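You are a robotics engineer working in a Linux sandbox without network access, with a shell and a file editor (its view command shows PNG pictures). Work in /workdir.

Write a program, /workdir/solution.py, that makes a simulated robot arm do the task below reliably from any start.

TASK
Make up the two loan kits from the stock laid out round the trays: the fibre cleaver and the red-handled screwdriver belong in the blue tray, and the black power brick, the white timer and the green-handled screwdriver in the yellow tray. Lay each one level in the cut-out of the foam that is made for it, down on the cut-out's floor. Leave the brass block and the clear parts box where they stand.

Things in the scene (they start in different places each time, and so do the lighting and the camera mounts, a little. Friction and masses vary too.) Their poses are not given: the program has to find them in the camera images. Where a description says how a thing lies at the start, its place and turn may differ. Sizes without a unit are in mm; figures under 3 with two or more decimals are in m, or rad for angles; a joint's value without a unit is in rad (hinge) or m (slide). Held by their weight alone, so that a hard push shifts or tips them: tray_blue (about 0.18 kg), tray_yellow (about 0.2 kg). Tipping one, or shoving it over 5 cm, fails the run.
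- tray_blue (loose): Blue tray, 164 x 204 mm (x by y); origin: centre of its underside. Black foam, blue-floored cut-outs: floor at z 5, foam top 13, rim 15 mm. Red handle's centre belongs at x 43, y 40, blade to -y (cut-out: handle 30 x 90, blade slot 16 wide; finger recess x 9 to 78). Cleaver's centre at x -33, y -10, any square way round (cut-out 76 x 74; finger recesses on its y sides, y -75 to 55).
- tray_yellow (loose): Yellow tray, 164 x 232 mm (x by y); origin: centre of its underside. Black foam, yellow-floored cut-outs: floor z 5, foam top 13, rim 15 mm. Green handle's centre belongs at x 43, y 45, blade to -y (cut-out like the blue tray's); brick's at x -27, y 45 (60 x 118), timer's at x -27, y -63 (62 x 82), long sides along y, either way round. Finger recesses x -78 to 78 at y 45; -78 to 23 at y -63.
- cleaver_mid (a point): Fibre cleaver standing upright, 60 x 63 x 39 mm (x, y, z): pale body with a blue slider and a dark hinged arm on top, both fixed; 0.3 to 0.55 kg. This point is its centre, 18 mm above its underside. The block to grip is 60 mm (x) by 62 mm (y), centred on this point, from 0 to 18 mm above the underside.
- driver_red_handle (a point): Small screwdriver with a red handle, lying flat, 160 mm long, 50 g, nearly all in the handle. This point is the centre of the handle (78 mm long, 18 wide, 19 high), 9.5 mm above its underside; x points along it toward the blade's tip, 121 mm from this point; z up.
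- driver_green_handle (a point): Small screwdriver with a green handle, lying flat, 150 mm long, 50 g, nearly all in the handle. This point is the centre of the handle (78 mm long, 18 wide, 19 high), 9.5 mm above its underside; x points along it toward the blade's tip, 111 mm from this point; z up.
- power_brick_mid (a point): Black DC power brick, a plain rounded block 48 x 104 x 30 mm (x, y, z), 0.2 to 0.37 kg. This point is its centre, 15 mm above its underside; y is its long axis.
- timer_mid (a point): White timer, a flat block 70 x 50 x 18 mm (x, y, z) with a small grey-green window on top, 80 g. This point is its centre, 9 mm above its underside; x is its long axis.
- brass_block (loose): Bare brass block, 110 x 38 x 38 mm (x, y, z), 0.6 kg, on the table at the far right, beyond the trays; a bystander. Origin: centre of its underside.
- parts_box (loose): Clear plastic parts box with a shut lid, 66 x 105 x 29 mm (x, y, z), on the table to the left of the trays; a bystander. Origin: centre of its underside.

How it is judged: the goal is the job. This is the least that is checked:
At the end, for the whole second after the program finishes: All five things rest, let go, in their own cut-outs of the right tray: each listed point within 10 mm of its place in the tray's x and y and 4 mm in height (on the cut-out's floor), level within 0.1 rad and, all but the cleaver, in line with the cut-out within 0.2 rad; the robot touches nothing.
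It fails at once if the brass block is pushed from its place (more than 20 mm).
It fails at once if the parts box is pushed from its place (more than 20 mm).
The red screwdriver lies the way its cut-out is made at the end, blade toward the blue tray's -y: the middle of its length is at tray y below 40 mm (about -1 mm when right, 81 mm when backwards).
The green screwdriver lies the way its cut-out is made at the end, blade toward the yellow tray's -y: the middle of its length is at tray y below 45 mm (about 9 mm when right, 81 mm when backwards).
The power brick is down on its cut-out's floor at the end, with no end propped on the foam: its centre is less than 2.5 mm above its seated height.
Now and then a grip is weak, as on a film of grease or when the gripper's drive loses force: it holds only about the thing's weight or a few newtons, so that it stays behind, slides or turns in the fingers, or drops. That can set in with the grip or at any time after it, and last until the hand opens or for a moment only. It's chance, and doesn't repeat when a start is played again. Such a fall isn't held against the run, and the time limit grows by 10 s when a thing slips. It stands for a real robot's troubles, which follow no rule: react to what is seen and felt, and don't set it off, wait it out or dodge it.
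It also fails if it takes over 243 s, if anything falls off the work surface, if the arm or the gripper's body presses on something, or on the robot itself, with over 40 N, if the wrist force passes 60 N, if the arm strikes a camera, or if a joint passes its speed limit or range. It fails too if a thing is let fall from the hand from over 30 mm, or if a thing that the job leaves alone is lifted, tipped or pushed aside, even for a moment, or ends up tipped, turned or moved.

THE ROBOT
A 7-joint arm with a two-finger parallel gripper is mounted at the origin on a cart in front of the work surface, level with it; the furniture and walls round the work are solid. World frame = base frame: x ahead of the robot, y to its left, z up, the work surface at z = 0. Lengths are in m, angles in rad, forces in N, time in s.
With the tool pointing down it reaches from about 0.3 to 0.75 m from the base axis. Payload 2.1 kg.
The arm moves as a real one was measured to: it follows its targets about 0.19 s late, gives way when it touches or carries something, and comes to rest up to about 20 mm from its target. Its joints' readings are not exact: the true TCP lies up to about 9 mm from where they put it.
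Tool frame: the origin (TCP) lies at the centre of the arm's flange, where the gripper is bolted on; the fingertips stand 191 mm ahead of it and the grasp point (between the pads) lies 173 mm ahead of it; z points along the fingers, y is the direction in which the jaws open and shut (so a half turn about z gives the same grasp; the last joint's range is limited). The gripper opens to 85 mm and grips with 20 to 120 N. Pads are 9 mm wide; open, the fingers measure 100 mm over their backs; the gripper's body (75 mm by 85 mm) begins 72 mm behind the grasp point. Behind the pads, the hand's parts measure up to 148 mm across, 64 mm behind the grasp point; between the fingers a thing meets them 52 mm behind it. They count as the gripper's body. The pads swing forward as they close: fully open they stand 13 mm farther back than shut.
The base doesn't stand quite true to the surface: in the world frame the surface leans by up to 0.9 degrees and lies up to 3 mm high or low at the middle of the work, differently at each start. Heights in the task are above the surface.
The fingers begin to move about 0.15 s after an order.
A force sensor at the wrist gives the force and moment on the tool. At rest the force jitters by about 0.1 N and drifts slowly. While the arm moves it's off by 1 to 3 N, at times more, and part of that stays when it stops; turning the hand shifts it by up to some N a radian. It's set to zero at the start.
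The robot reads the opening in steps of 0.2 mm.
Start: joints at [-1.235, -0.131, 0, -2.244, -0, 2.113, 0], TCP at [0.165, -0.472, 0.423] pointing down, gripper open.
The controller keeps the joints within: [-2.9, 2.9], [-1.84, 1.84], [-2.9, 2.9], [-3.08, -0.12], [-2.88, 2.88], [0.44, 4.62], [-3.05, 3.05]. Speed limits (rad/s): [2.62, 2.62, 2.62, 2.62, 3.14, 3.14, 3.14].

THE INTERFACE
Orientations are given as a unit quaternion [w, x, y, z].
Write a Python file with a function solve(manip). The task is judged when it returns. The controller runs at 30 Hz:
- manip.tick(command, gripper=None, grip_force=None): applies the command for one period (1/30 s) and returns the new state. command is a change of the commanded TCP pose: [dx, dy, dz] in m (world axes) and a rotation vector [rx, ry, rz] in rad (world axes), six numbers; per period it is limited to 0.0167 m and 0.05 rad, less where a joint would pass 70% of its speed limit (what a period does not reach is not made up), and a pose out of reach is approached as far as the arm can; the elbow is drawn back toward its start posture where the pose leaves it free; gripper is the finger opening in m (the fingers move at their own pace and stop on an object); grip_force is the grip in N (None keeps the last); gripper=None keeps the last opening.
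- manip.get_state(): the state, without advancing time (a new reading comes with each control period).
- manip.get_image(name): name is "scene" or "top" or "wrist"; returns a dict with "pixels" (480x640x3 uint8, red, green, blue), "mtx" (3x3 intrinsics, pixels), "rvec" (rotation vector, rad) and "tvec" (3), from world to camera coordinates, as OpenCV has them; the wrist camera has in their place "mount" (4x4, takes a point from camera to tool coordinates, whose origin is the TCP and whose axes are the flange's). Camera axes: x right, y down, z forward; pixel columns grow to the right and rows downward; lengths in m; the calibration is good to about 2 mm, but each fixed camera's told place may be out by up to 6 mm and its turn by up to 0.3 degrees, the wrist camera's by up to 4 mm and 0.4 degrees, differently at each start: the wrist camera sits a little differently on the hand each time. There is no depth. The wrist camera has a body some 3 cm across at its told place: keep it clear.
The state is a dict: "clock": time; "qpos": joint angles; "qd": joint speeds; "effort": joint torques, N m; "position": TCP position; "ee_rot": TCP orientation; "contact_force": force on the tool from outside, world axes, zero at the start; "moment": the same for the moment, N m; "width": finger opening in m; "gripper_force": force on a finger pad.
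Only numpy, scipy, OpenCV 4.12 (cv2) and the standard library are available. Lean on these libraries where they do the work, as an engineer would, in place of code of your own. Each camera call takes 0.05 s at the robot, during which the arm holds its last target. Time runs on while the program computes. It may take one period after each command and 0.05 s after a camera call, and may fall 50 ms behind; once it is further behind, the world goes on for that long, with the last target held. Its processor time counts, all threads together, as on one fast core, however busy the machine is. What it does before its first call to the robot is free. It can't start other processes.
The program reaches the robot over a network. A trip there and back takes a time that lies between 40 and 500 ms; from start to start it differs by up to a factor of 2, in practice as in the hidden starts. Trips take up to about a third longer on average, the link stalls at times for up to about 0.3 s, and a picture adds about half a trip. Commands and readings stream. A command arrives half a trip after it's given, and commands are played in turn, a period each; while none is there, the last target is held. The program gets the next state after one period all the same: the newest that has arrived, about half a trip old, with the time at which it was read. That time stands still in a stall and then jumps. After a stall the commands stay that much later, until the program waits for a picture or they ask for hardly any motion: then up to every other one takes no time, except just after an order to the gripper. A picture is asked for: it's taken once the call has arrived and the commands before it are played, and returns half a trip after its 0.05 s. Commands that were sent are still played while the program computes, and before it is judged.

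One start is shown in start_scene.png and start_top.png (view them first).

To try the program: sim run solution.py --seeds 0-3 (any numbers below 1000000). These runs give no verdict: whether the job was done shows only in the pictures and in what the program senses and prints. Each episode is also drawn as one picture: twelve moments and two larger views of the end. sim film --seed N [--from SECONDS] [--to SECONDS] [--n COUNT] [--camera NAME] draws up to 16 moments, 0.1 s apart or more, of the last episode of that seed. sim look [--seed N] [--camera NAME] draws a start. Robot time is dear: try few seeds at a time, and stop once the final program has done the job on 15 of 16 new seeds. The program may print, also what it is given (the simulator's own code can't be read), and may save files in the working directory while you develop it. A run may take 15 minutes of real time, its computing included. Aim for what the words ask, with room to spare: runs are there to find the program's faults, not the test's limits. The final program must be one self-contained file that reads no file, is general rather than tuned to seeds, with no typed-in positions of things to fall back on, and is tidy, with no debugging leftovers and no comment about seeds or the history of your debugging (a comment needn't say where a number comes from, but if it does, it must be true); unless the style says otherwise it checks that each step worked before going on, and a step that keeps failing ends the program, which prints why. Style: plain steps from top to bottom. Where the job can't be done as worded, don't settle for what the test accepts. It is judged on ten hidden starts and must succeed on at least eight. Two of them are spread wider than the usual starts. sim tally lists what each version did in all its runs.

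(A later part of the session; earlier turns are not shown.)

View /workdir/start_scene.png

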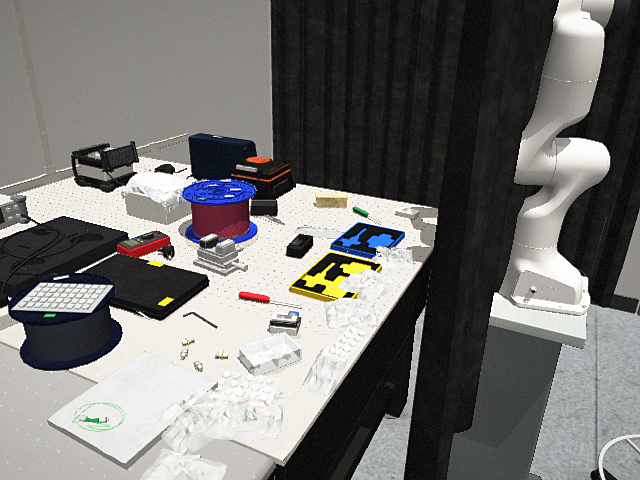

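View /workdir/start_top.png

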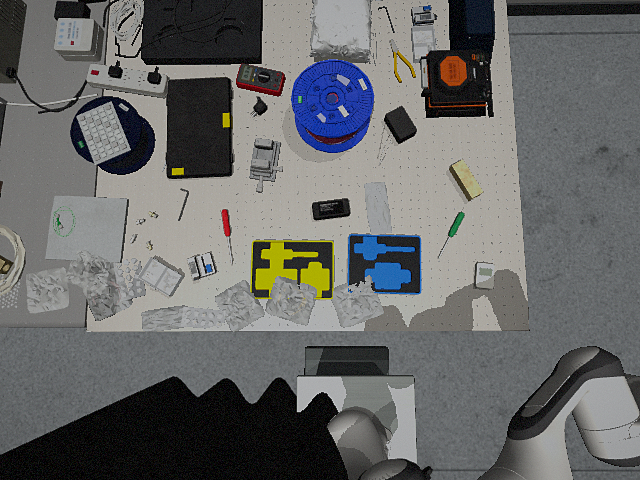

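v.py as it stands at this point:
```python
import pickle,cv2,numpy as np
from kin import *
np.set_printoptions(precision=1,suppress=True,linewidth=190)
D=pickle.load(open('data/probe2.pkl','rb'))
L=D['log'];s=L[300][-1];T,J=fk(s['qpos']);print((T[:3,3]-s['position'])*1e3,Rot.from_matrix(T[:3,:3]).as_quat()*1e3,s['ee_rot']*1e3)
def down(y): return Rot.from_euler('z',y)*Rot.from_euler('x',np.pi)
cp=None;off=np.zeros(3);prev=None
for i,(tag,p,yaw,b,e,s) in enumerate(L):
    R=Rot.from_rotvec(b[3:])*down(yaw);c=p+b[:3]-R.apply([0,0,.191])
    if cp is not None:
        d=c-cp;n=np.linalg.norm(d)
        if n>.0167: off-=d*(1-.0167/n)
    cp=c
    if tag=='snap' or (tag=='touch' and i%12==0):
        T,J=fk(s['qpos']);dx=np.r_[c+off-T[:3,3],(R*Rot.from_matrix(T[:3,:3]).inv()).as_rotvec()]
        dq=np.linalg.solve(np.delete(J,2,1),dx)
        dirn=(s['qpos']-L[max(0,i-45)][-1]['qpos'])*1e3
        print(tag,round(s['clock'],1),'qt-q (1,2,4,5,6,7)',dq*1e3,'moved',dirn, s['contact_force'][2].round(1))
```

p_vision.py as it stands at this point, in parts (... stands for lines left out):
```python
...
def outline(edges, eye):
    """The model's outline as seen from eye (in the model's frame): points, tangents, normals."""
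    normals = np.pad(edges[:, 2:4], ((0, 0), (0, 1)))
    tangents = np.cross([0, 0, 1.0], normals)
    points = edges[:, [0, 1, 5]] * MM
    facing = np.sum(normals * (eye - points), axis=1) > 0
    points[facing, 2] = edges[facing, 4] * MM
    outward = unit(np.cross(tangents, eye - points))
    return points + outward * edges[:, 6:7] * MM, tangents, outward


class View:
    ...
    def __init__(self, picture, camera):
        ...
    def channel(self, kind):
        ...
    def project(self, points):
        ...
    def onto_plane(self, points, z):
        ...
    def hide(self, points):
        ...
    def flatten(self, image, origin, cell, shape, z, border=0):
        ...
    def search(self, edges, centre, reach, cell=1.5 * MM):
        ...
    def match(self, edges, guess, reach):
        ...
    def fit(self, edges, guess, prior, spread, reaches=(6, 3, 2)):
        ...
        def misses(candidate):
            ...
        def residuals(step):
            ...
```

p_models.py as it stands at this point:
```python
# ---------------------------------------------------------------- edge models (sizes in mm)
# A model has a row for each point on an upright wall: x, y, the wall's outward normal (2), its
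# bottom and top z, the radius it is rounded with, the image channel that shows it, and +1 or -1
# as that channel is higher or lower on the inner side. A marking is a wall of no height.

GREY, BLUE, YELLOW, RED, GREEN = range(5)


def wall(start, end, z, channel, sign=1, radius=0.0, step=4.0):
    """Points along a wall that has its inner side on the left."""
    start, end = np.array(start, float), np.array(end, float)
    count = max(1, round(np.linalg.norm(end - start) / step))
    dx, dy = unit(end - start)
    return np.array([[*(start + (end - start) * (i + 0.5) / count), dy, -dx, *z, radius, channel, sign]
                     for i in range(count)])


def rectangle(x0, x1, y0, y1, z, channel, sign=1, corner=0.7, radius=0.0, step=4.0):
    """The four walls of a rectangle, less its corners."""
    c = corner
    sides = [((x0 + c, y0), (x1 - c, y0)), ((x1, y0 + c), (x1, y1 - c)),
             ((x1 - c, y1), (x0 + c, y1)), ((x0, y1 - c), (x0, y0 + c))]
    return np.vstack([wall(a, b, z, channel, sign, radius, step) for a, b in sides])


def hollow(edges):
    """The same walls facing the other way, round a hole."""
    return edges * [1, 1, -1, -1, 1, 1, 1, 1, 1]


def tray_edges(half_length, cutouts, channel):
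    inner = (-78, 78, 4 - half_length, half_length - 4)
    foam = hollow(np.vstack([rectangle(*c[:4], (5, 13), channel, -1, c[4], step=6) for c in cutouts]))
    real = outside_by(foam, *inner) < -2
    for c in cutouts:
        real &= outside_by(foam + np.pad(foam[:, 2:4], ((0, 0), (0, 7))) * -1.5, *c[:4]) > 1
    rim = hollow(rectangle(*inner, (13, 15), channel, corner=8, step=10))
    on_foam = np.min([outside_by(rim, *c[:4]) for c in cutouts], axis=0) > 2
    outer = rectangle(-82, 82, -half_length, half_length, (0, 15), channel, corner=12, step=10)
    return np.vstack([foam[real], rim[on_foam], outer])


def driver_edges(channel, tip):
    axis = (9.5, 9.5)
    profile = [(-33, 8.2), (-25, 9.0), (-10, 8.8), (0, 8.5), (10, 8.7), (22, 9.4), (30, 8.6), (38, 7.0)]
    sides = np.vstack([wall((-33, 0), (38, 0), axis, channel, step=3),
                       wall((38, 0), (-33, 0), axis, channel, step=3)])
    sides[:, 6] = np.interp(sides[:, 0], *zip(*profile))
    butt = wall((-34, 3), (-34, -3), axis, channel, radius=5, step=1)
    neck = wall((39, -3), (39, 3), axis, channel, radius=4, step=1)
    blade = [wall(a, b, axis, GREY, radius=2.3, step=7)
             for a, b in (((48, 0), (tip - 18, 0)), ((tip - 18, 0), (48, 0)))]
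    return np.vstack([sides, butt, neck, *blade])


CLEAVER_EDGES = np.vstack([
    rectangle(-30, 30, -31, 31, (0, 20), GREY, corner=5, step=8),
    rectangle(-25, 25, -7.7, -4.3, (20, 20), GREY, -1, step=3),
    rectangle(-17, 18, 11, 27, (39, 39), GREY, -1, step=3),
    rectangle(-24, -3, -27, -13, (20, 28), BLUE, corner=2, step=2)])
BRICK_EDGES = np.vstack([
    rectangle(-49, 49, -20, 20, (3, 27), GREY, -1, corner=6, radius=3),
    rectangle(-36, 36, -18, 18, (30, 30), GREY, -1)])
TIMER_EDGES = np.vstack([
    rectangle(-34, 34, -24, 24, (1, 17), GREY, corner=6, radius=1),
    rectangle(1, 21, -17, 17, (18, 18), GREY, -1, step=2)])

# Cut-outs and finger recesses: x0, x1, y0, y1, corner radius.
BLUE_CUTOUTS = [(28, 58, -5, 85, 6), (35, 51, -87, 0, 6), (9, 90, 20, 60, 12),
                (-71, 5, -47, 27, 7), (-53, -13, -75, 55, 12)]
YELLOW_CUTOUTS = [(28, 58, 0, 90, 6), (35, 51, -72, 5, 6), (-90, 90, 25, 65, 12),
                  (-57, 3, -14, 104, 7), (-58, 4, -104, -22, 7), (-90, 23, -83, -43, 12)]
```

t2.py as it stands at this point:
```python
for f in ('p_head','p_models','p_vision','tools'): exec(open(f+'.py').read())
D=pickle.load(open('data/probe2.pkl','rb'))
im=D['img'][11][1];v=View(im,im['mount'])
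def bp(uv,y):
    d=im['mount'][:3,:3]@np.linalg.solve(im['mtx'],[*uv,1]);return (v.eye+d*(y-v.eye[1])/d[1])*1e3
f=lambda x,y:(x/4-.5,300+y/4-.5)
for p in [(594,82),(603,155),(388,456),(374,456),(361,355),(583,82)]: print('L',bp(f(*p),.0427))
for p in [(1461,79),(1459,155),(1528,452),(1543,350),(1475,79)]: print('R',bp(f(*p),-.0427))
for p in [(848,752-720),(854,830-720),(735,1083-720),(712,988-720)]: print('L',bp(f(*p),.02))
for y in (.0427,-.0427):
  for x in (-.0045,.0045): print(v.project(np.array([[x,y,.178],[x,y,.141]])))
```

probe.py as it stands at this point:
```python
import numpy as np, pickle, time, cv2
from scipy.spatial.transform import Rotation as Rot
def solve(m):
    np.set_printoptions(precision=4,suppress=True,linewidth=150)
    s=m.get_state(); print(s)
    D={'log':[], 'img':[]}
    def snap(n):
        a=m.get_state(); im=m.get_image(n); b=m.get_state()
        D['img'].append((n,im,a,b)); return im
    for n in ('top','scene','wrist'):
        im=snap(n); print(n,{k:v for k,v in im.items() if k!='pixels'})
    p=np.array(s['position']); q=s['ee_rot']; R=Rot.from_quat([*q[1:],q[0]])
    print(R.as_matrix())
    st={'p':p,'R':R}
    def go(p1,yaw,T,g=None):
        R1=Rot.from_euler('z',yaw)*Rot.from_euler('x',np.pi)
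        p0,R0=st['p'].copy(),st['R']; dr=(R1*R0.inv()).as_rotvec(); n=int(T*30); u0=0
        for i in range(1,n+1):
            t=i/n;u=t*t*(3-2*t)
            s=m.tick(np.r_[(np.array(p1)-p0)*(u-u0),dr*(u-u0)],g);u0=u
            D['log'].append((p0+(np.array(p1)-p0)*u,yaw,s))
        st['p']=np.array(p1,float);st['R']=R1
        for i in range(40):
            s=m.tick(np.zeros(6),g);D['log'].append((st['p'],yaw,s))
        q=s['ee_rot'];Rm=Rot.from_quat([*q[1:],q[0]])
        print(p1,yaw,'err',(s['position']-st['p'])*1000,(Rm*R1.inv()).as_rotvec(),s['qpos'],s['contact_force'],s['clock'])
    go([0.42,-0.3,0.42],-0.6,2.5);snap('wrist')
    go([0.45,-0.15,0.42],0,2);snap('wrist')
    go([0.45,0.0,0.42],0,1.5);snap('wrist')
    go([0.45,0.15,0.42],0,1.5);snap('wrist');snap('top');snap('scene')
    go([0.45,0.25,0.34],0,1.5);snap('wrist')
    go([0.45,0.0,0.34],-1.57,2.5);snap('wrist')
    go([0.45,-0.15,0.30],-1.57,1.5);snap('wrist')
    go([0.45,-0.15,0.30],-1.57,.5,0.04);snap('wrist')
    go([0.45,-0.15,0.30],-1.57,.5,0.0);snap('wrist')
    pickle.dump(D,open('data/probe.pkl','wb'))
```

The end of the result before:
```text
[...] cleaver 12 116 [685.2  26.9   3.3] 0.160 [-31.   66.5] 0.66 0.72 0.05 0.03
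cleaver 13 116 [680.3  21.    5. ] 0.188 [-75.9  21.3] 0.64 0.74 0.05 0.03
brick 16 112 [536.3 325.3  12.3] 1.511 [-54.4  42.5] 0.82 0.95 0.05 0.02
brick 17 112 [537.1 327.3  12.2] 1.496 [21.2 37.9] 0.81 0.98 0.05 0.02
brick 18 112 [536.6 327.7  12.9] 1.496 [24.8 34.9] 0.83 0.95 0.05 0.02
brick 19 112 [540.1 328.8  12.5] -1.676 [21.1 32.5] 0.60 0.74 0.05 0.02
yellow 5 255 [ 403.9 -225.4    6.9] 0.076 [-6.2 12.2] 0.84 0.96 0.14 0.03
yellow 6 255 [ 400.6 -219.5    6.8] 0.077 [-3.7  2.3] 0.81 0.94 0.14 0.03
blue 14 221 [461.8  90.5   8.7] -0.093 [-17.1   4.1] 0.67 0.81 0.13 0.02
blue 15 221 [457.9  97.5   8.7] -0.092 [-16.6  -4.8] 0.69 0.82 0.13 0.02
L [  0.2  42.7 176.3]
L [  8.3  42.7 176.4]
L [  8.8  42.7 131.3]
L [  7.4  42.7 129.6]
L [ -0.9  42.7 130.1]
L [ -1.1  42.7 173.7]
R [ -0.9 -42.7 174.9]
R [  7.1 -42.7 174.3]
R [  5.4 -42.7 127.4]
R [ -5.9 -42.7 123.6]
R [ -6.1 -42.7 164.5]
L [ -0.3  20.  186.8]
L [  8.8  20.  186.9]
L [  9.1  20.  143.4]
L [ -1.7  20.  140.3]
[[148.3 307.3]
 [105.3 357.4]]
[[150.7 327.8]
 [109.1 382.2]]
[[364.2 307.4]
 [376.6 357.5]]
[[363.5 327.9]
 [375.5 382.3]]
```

```bash
cd /workdir; python3 - <<'E'
s=open('p_vision.py').read()
s=s.replace("""    outward = unit(np.cross(tangents, eye - points))
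""","""    outward = unit(np.cross(tangents, eye - points)) * np.sign(eye[2] - points[:, 2:])
""")
open('p_vision.py','w').write(s)
s=open('p_models.py').read()
s=s.replace("# Cut-outs and","""# The black pads of the open hand, in a frame whose x, y, z are the tool's z, x, y.
PAD_FRAME = np.array([[0, 1, 0, 0], [0, 0, 1, 0], [1, 0, 0, 0], [0, 0, 0, 1.0]])
PAD_EDGES = np.vstack([wall(a, b, (side * y, side * y), GREY, -1, step=step)
                       for side in (-1, 1)
                       for a, b, y, step in (((176, 4.5), (140, 4.5), 42.7, 3),
                                             ((140, -4.5), (176, -4.5), 43.7, 3),
                                             ((178, -3.5), (178, 3.5), 42.7, 0.7))])

# Cut-outs and""")
open('p_models.py','w').write(s)
E
cat >> p_vision.py <<'E'
def calibrate_mount(picture):
    """Correct the wrist camera's told mount until the open pads are where the picture has them."""
    view = View(picture, picture["mount"])
    shifts = np.array([-3, 0, 3]) * MM
    fits = [view.fit(PAD_EDGES, pose([x, y, 0]) @ PAD_FRAME, PAD_FRAME, [0.003] * 3 + [0.002] * 3)
            for x in shifts for y in shifts]
    pads, support = max(fits, key=lambda fit: fit[1])
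    if support < 0.6:
        return None
    return PAD_FRAME @ np.linalg.inv(pads) @ picture["mount"]


E
cat > t2.py <<'E'
for f in ('p_head','p_models','p_vision','tools'): exec(open(f+'.py').read())
D=pickle.load(open('data/probe2.pkl','rb'));D1=pickle.load(open('data/probe.pkl','rb'))
ims=[]
for im in [D1['img'][2][1]]+[D['img'][i][1] for i in (0,1,8,11,16,17,22)]:
    M=calibrate_mount(im);E=M@np.linalg.inv(im['mount'])
    print((apply(E,[0,0,.178])-[0,0,.178])*1e3,cv2.Rodrigues(E[:3,:3])[0].ravel()*1e3)
    v=View(im,M);v.px=im['pixels'];ims.append(draw(v,PAD_EDGES,PAD_FRAME)[0][900:1300,200:1300])
cv2.imwrite('m.png',grid(ims[:3],1))
pickle.dump(calibrate_mount(D1['img'][2][1]),open('data/M.pkl','wb'))
E
python3 t2.py
cat > t3.py <<'E'
for f in ('p_head','p_models','p_vision','tools'): exec(open(f+'.py').read())
D=pickle.load(open('data/probe2.pkl','rb'));M=pickle.load(open('data/M.pkl','rb'))
def bundle(name,make,p0,sig,c,idx,zs=.0005):
    vs=[wview(*D['img'][i][1:],M) for i in idx];p=np.array(p0,float);sig=np.array(sig,float);E=make(p)
    Ts=[v.fit(E,T,T,[.01,.01,.001,.005,.005,.1])[0] for v in vs for T in [v.search(E,np.array(c),.02)[0]]]
    B=pose(np.r_[np.mean([T[:2,3] for T in Ts],0),c[2]],yaw_of(Ts[0]));n=len(p)
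    x=np.zeros(n+3+6*len(vs));S=np.r_[sig,.005,.005,.05,np.tile([.0007,.0007,zs,.008,.008,.005],len(vs))]
    def un(x):
        y=x*S;b=B@pose([y[n],y[n+1],0],y[n+2]);return p+y[:n],[b@small_pose(y[n+3+6*k:n+9+6*k]) for k in range(len(vs))]
    for it,reach in enumerate((5,4,3,2,2)):
        q,Tn=un(x);ms=[v.match(make(q),T,reach) for v,T in zip(vs,Tn if it else Ts)]
        def res(x):
            q,Tn=un(x);E=make(q);r=[x]
            for v,T,(pts,ac,tg,f,s) in zip(vs,Tn,ms):
                P=outline(E,apply(np.linalg.inv(T),v.eye))[0];m=np.sum(ac*(v.project(apply(T,P))-tg),1)[f]/(.25*reach);r.append(np.sign(m)*np.sqrt(np.log1p(m*m)))
            return np.concatenate(r)
        x=x+least_squares(lambda d:res(x+d),x*0,max_nfev=20).x
    q,Tn=un(x);print(name,q,Tn[0][:3,3]*1e3);return [crop(*draw(v,make(q),T),300) for v,T in zip(vs,Tn)]
def R(n,x0,x1,y0,y1,z,ch,sign=1,corner=.7,radius=0):
    c=corner;sides=[((x0+c,y0),(x1-c,y0)),((x1,y0+c),(x1,y1-c)),((x1-c,y1),(x0+c,y1)),((x0,y1-c),(x0,y0+c))]
    return np.vstack([wall(a,b,z,ch,sign,radius,np.linalg.norm(np.subtract(a,b))/n[i%2]) for i,(a,b) in enumerate(sides)])
ims=bundle('cleaver',lambda p:np.vstack([R((12,12),-p[0],p[0],-p[1],p[1],(p[17],p[2]),GREY,1,5),R((16,2),*p[3:7],(p[2],p[2]),GREY,-1),R((12,6),*p[7:11],(p[11],p[11]),GREY,-1),R((8,6),*p[12:16],(p[2],p[16]),BLUE,1,2)]),
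 [30,31,20,-25,25,-7.7,-4.3,-17,18,11,27,38,-24,-3,-27,-13,28,0],[2]*18,(.68,.029,.008),[10,11,12,13])
ims+=bundle('brick',lambda p:np.vstack([R((20,10),-p[0],p[0],-p[1],p[1],(3,27),GREY,-1,6,3),R((16,10),*p[2:6],(30,30),GREY,-1)]),[49,20,-36,36,-18,18],[2]*6,(.536,.325,.010),[17,18])
ims+=bundle('timer',lambda p:np.vstack([R((14,10),-p[0],p[0],-p[1],p[1],(1,17),GREY,1,6,1),R((10,14),*p[2:6],(18,18),GREY,-1)]),[34,24,1,21,-17,17],[2]*6,(.536,-.428,.003),[0,1,2])[1:]
def drv(ch):
    def f(p):
        E=driver_edges(ch,111);n=48
        E[:n,6]=np.interp(E[:n,0],[-33,-25,-10,0,10,22,30,38],p[:8]);E[n:n+6,0]=p[8];E[n+6:n+12,0]=p[9];E[n+12:,6]=p[10];return E
    return f
for ch,c,idx in ((GREEN,(.676,-.076,.007),[7,8,9]),(RED,(.612,.41,.011),[22,23,24])):
    ims+=bundle('drv',drv(ch),[8.2,9,8.8,8.5,8.7,9.4,8.6,7,-34,39,2.3],[1]*8+[.01,4,1],c,idx)[1:]
cv2.imwrite('m2.png',grid(ims,3))
# blade tips
for i,z in ((9,.007),(24,.011)):
    v=wview(*D['img'][i][1:],M);cv2.imwrite(f'b{i}.png',cv2.resize((255*(v.px[:,200:320,::-1]/255.)**.6).astype('u1'),None,fx=4,fy=4))
cv2.imwrite('b.png',np.hstack([cv2.imread('b9.png'),cv2.imread('b24.png')])[:1500])
E
python3 t3.py
```

View /workdir/m.png

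View /workdir/m2.png

View /workdir/b.png

```text
[-3.9  0.4  3.6] [ 2.5 -0.1  1. ]
[-4.2  0.3  2.6] [ 2.7 -0.1  1. ]
[-4.2  0.3  2.6] [ 2.5 -0.2  1.2]
[-4.2  0.2  2.5] [ 3.7 -0.3  1.6]
[-4.2  0.3  2.4] [ 2.6 -0.1  0.9]
[-4.2  0.3  2.7] [ 2.6 -0.2  1. ]
[-4.2  0.3  2.7] [ 2.6 -0.2  0.9]
[-4.3  0.3  2.7] [ 3.  -0.1  1.3]
cleaver [ 28.8  29.9  17.9 -24.3  25.   -7.5  -4.1 -18.6  15.   12.4  28.   38.5 -24.2  -3.1 -24.3 -11.2  26.1  -0.9] [679.7  25.9   8. ]
brick [ 48.6  20.1 -35.4  34.3 -17.4  18.3] [537.2 323.1   9.9]
timer [ 33.5  23.6   0.6  20.7 -17.   16.9] [ 532.4 -429.1    2.8]
drv [  8.    8.8   8.5   7.7   8.2   8.8   7.8   6.7 -34.   36.4   1.9] [674.2 -80.9   6.7]
drv [  8.2   8.9   9.2   8.4   8.6   9.3   8.3   6.9 -34.   37.    1.6] [610.7 410.7  11.2]
```

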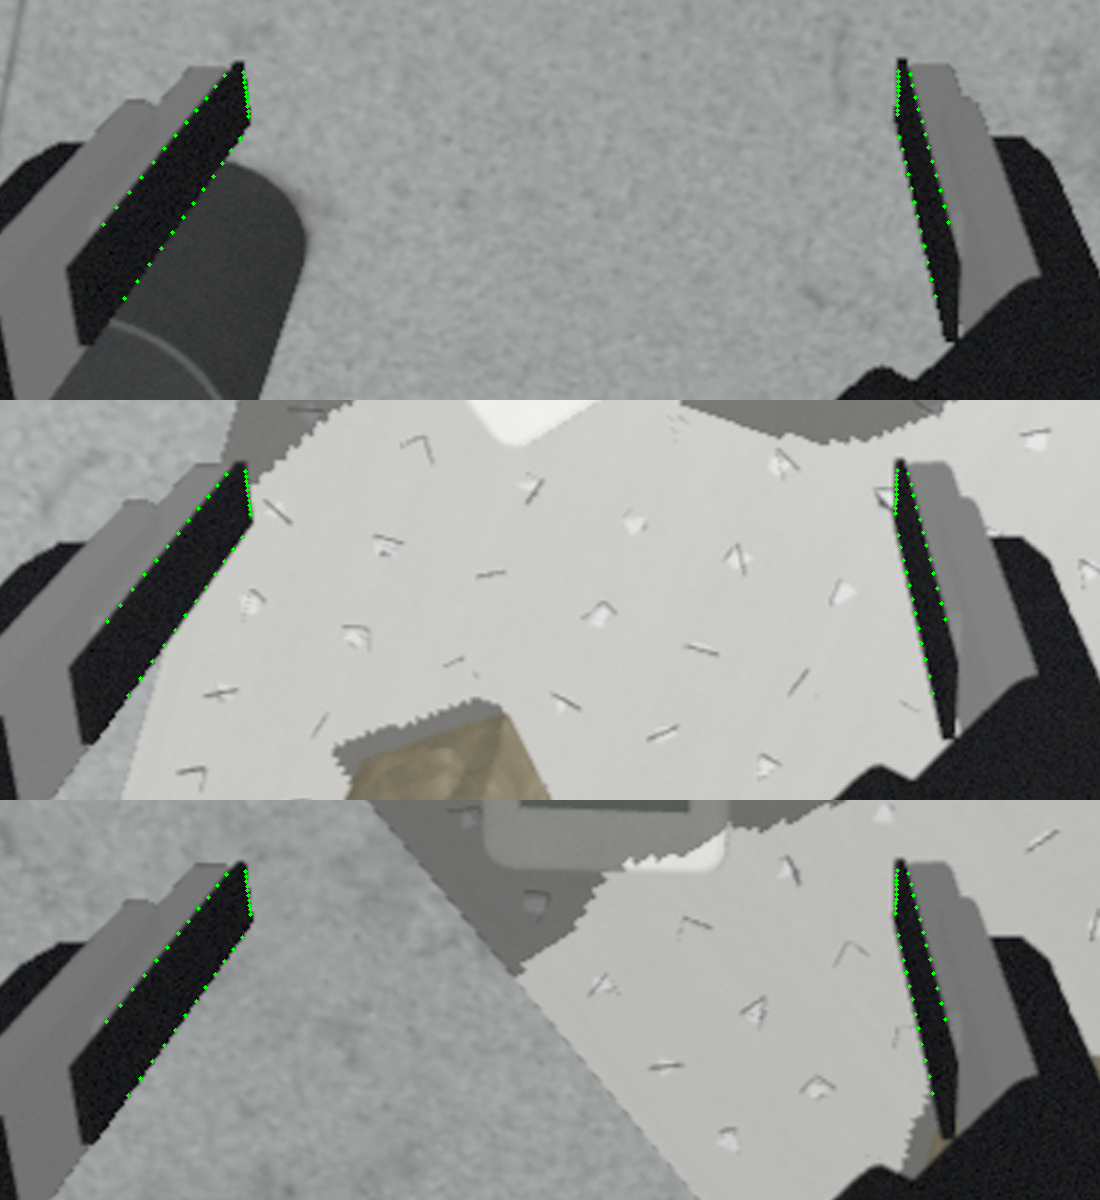

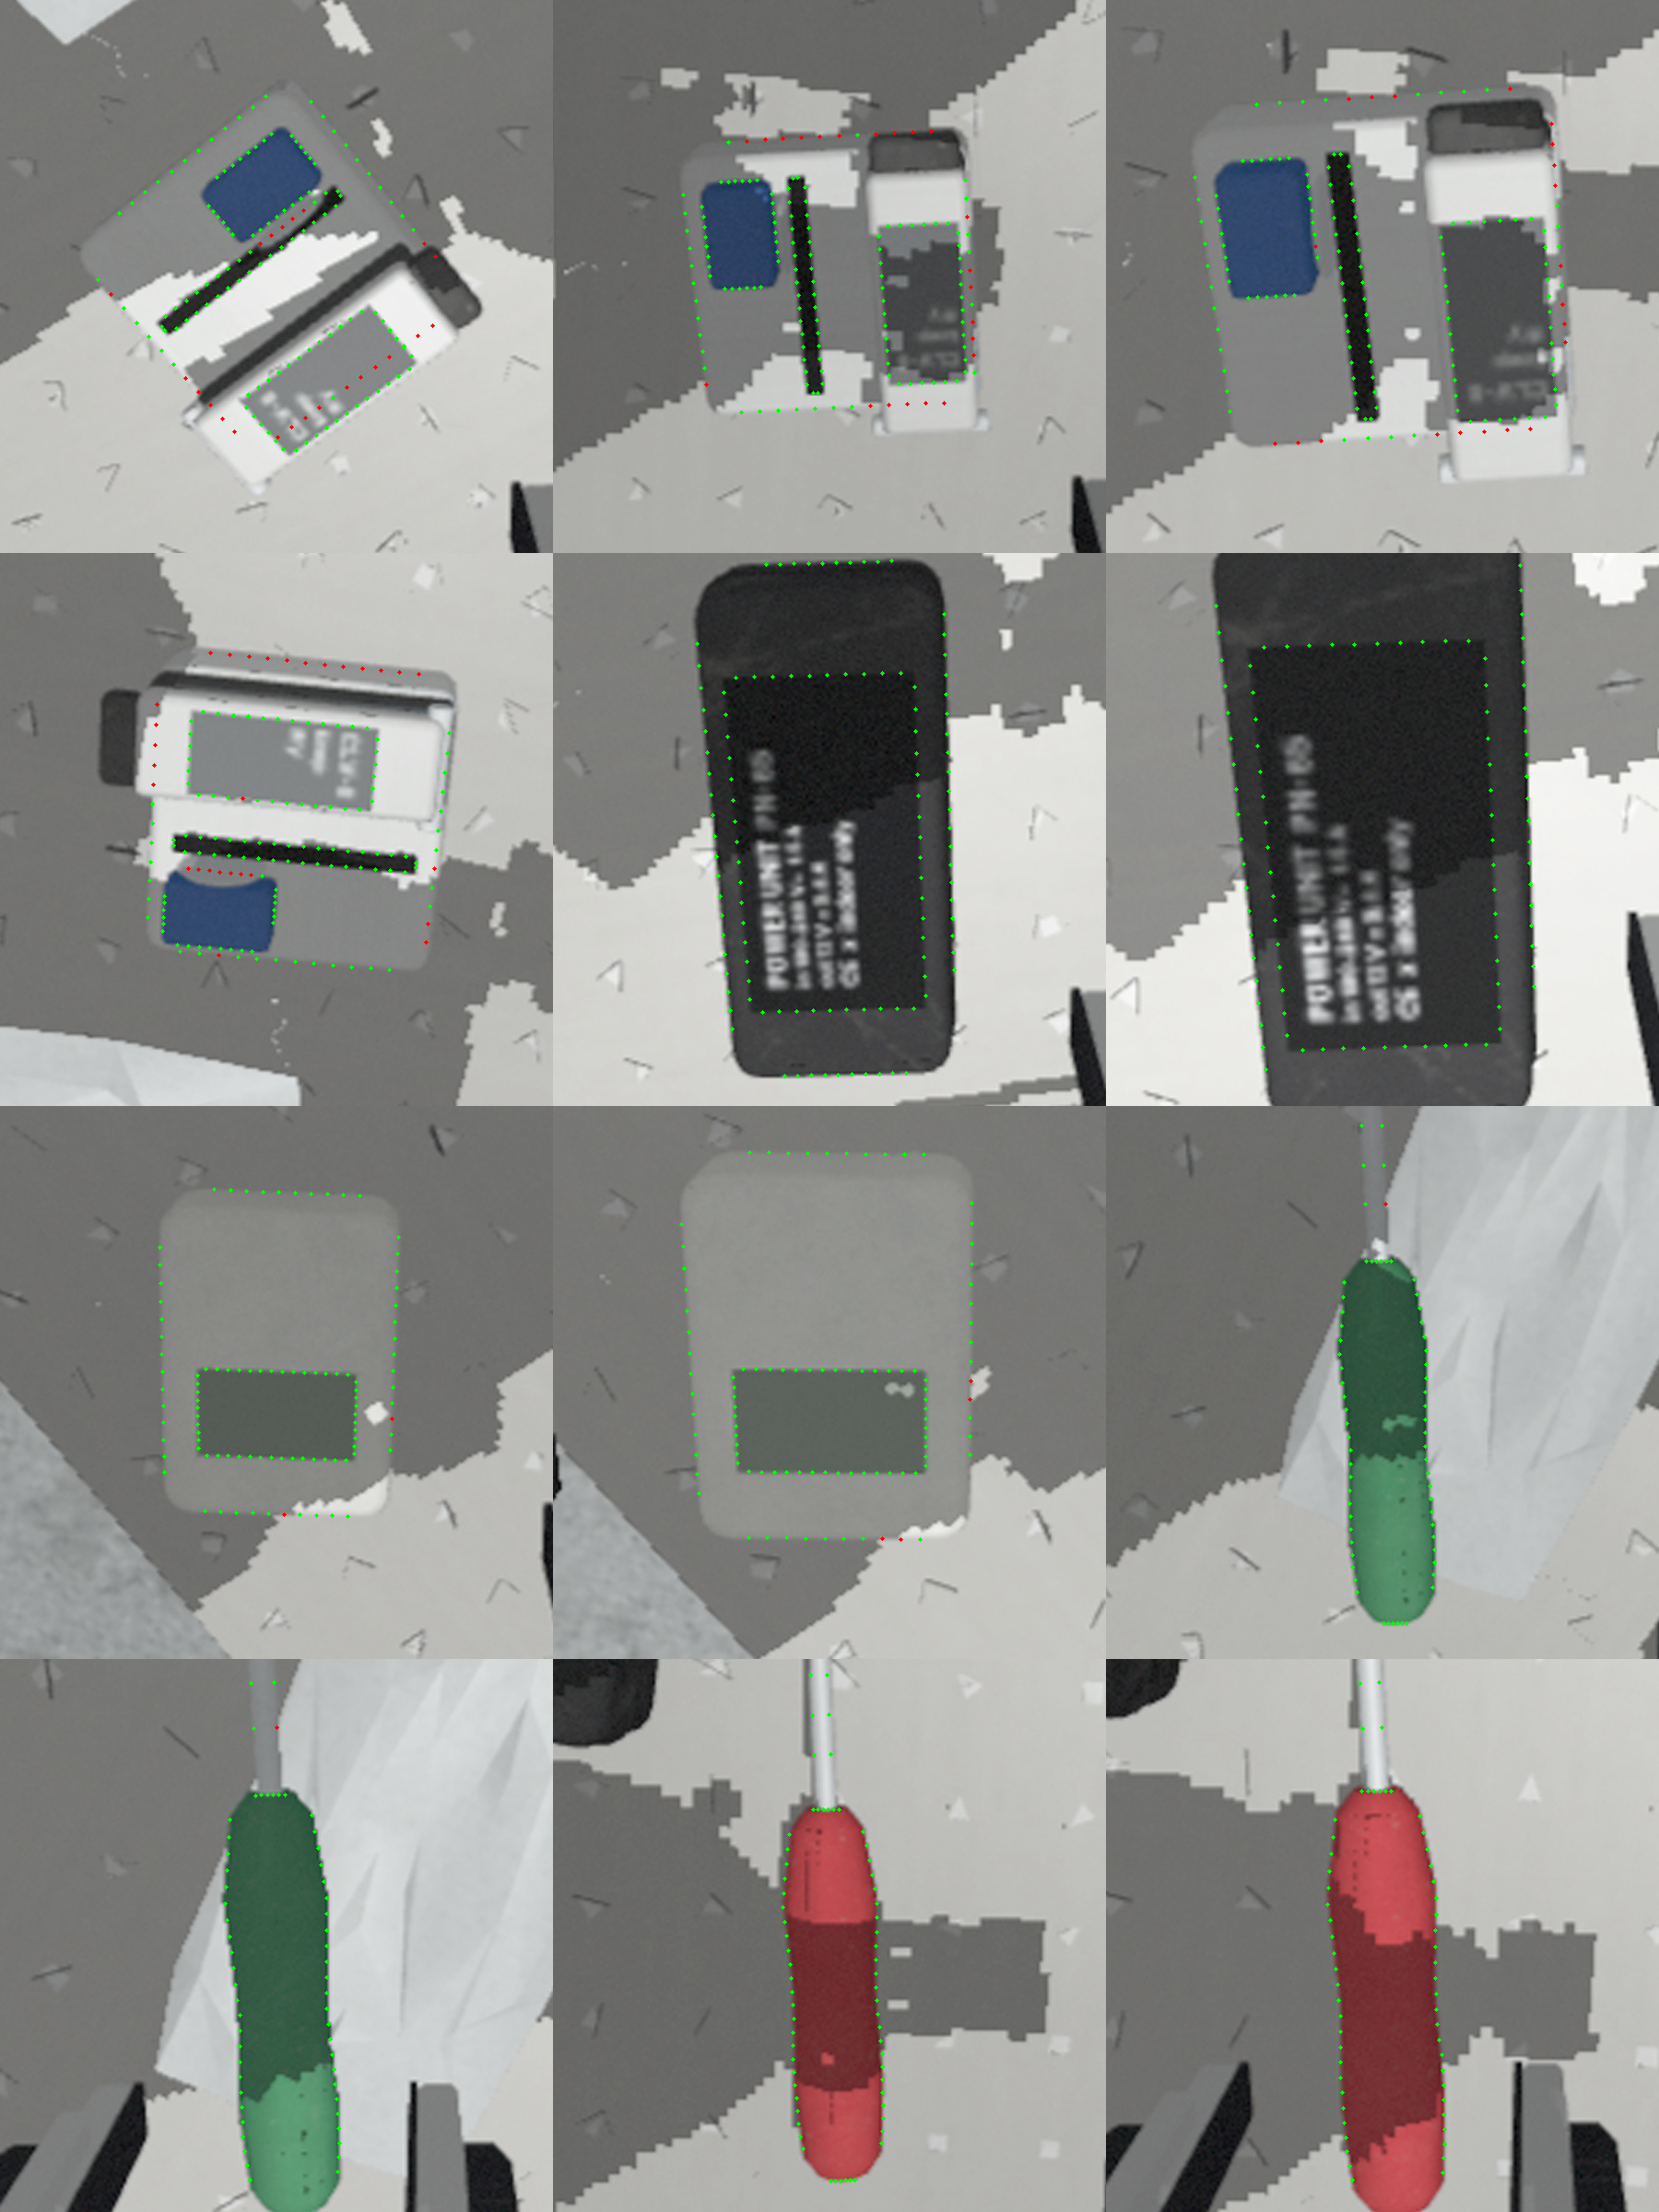

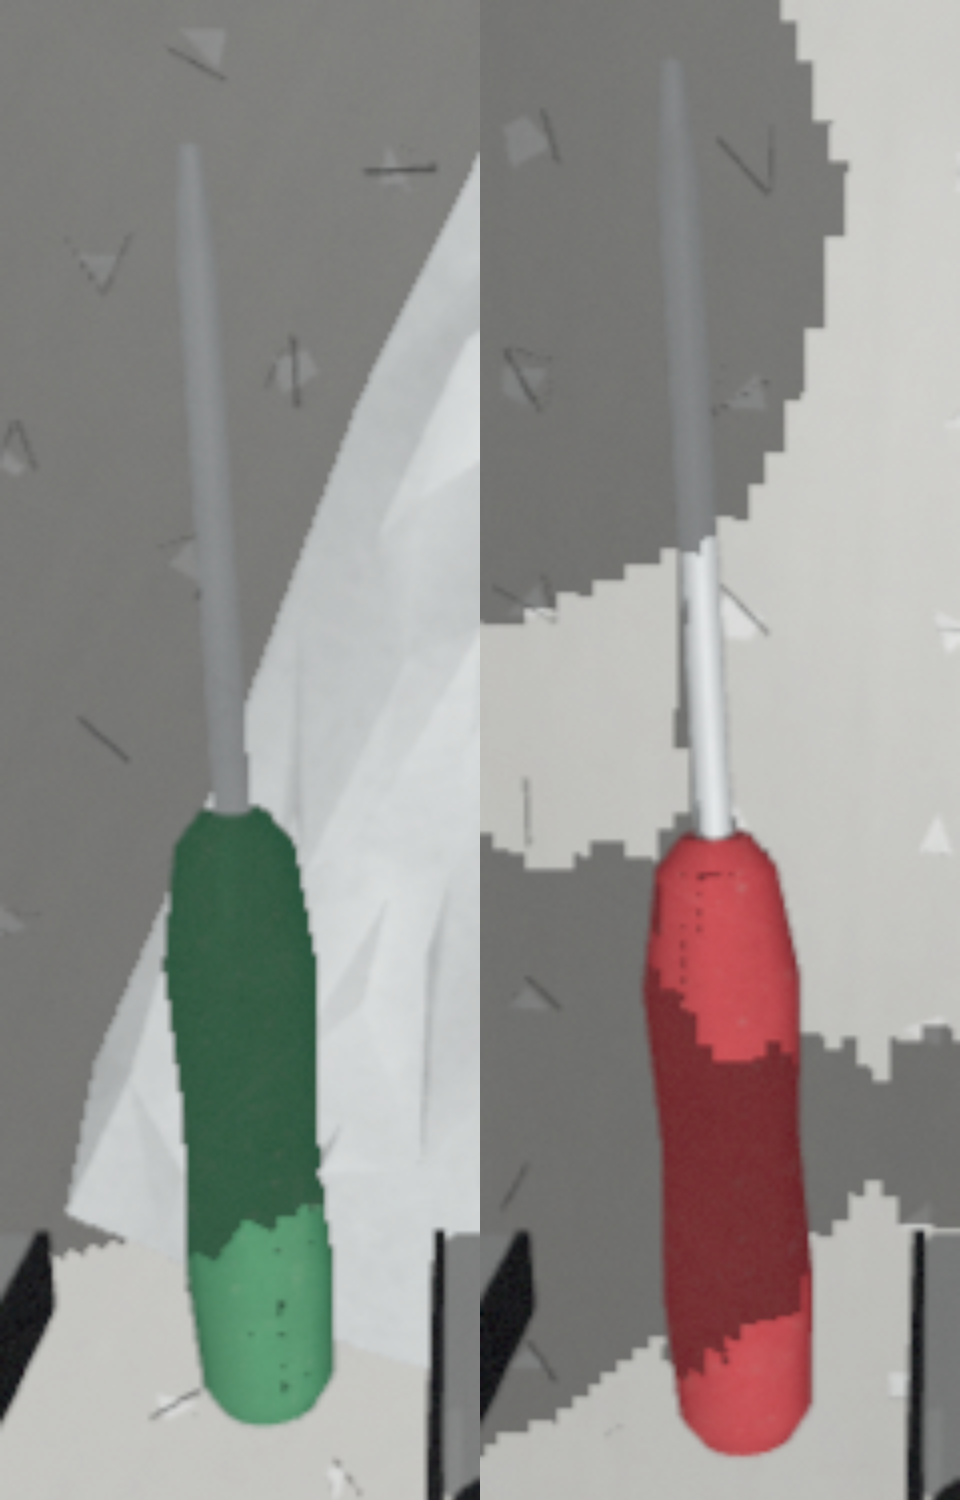

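```bash
cd /workdir; python3 - <<'E'
s=open('p_models.py').read()
a=s.index('def driver_edges');b=s.index('# The black pads')
s=s[:a]+'''def driver_edges(channel, tip):
    axis = (9.5, 9.5)
    profile = [(-33, 8.1), (-25, 8.8), (-10, 8.8), (0, 8.1), (10, 8.4), (22, 9.1), (30, 8.1), (38, 6.8)]
    sides = np.vstack([wall((-33, 0), (36, 0), axis, channel, step=4),
                       wall((36, 0), (-33, 0), axis, channel, step=4)])
    sides[:, 6] = np.interp(sides[:, 0], *zip(*profile))
    butt = wall((-34.3, 3), (-34.3, -3), axis, channel, radius=5, step=0.75)
    neck = wall((36.4, -3), (36.4, 3), axis, channel, radius=4, step=0.75)
    blade = [wall(a, b, axis, GREY, radius=1.8, step=7)
             for a, b in (((46, 0), (tip - 10, 0)), ((tip - 10, 0), (46, 0)))]
    return np.vstack([sides, butt, neck, *blade])


CLEAVER_BODY = rectangle(-29, 29, -30.8, 30.8, (0, 18), GREY, corner=5, step=5)
CLEAVER_EDGES = np.vstack([
    CLEAVER_BODY[CLEAVER_BODY[:, 1] < 0],
    rectangle(-24.4, 24.9, -8.4, -5.0, (18, 18), GREY, -1, step=3),  # slot
    rectangle(-18.6, 15, 11.5, 27.1, (38.5, 38.5), GREY, -1, step=3),  # label
    rectangle(-24.2, -3.1, -25.2, -12.1, (18, 26), BLUE, corner=2, step=2)])  # slider
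BRICK_EDGES = np.vstack([
    rectangle(-48.7, 48.7, -20.1, 20.1, (3, 27), GREY, -1, corner=6, radius=3),
    rectangle(-35, 35, -17.9, 17.9, (30, 30), GREY, -1)])  # label
TIMER_EDGES = np.vstack([
    rectangle(-33.5, 33.5, -23.6, 23.6, (1, 17), GREY, corner=6, radius=1),
    rectangle(0.6, 20.7, -17, 17, (18, 18), GREY, -1, step=2)])  # window

'''+s[b:]
open('p_models.py','w').write(s)
E
cat > v.py <<'E'
for f in ('p_head','p_models','p_vision','tools'): exec(open(f+'.py').read())
im=pickle.load(open('data/probe.pkl','rb'))['img'][0][1]
cam=np.linalg.inv(small_pose(np.r_[im['tvec'],im['rvec']]))
ims=[]
for s in (0,8,10,11,15,17,18,20,23,25):
    im['pixels']=cv2.imread(f'tops/{s}.png')[...,::-1];v=View(im,cam);r,g,b=v.rgb
    F=lambda a:v.flatten(a,(.24,-.56),.002,(270,600),.02)[::-1,::-1]
    ims+=[F(im['pixels'][...,::-1].copy())]+[cv2.cvtColor(np.clip(F(x-np.median(F(x)))*k+100,0,255).astype('u1'),8) for x,k in (((2*g-r-b)/(g+20),700),((b-r)/(g+20),1000))]
cv2.imwrite('m.png',grid(ims,3))
E
python3 v.py
```

View /workdir/m.png

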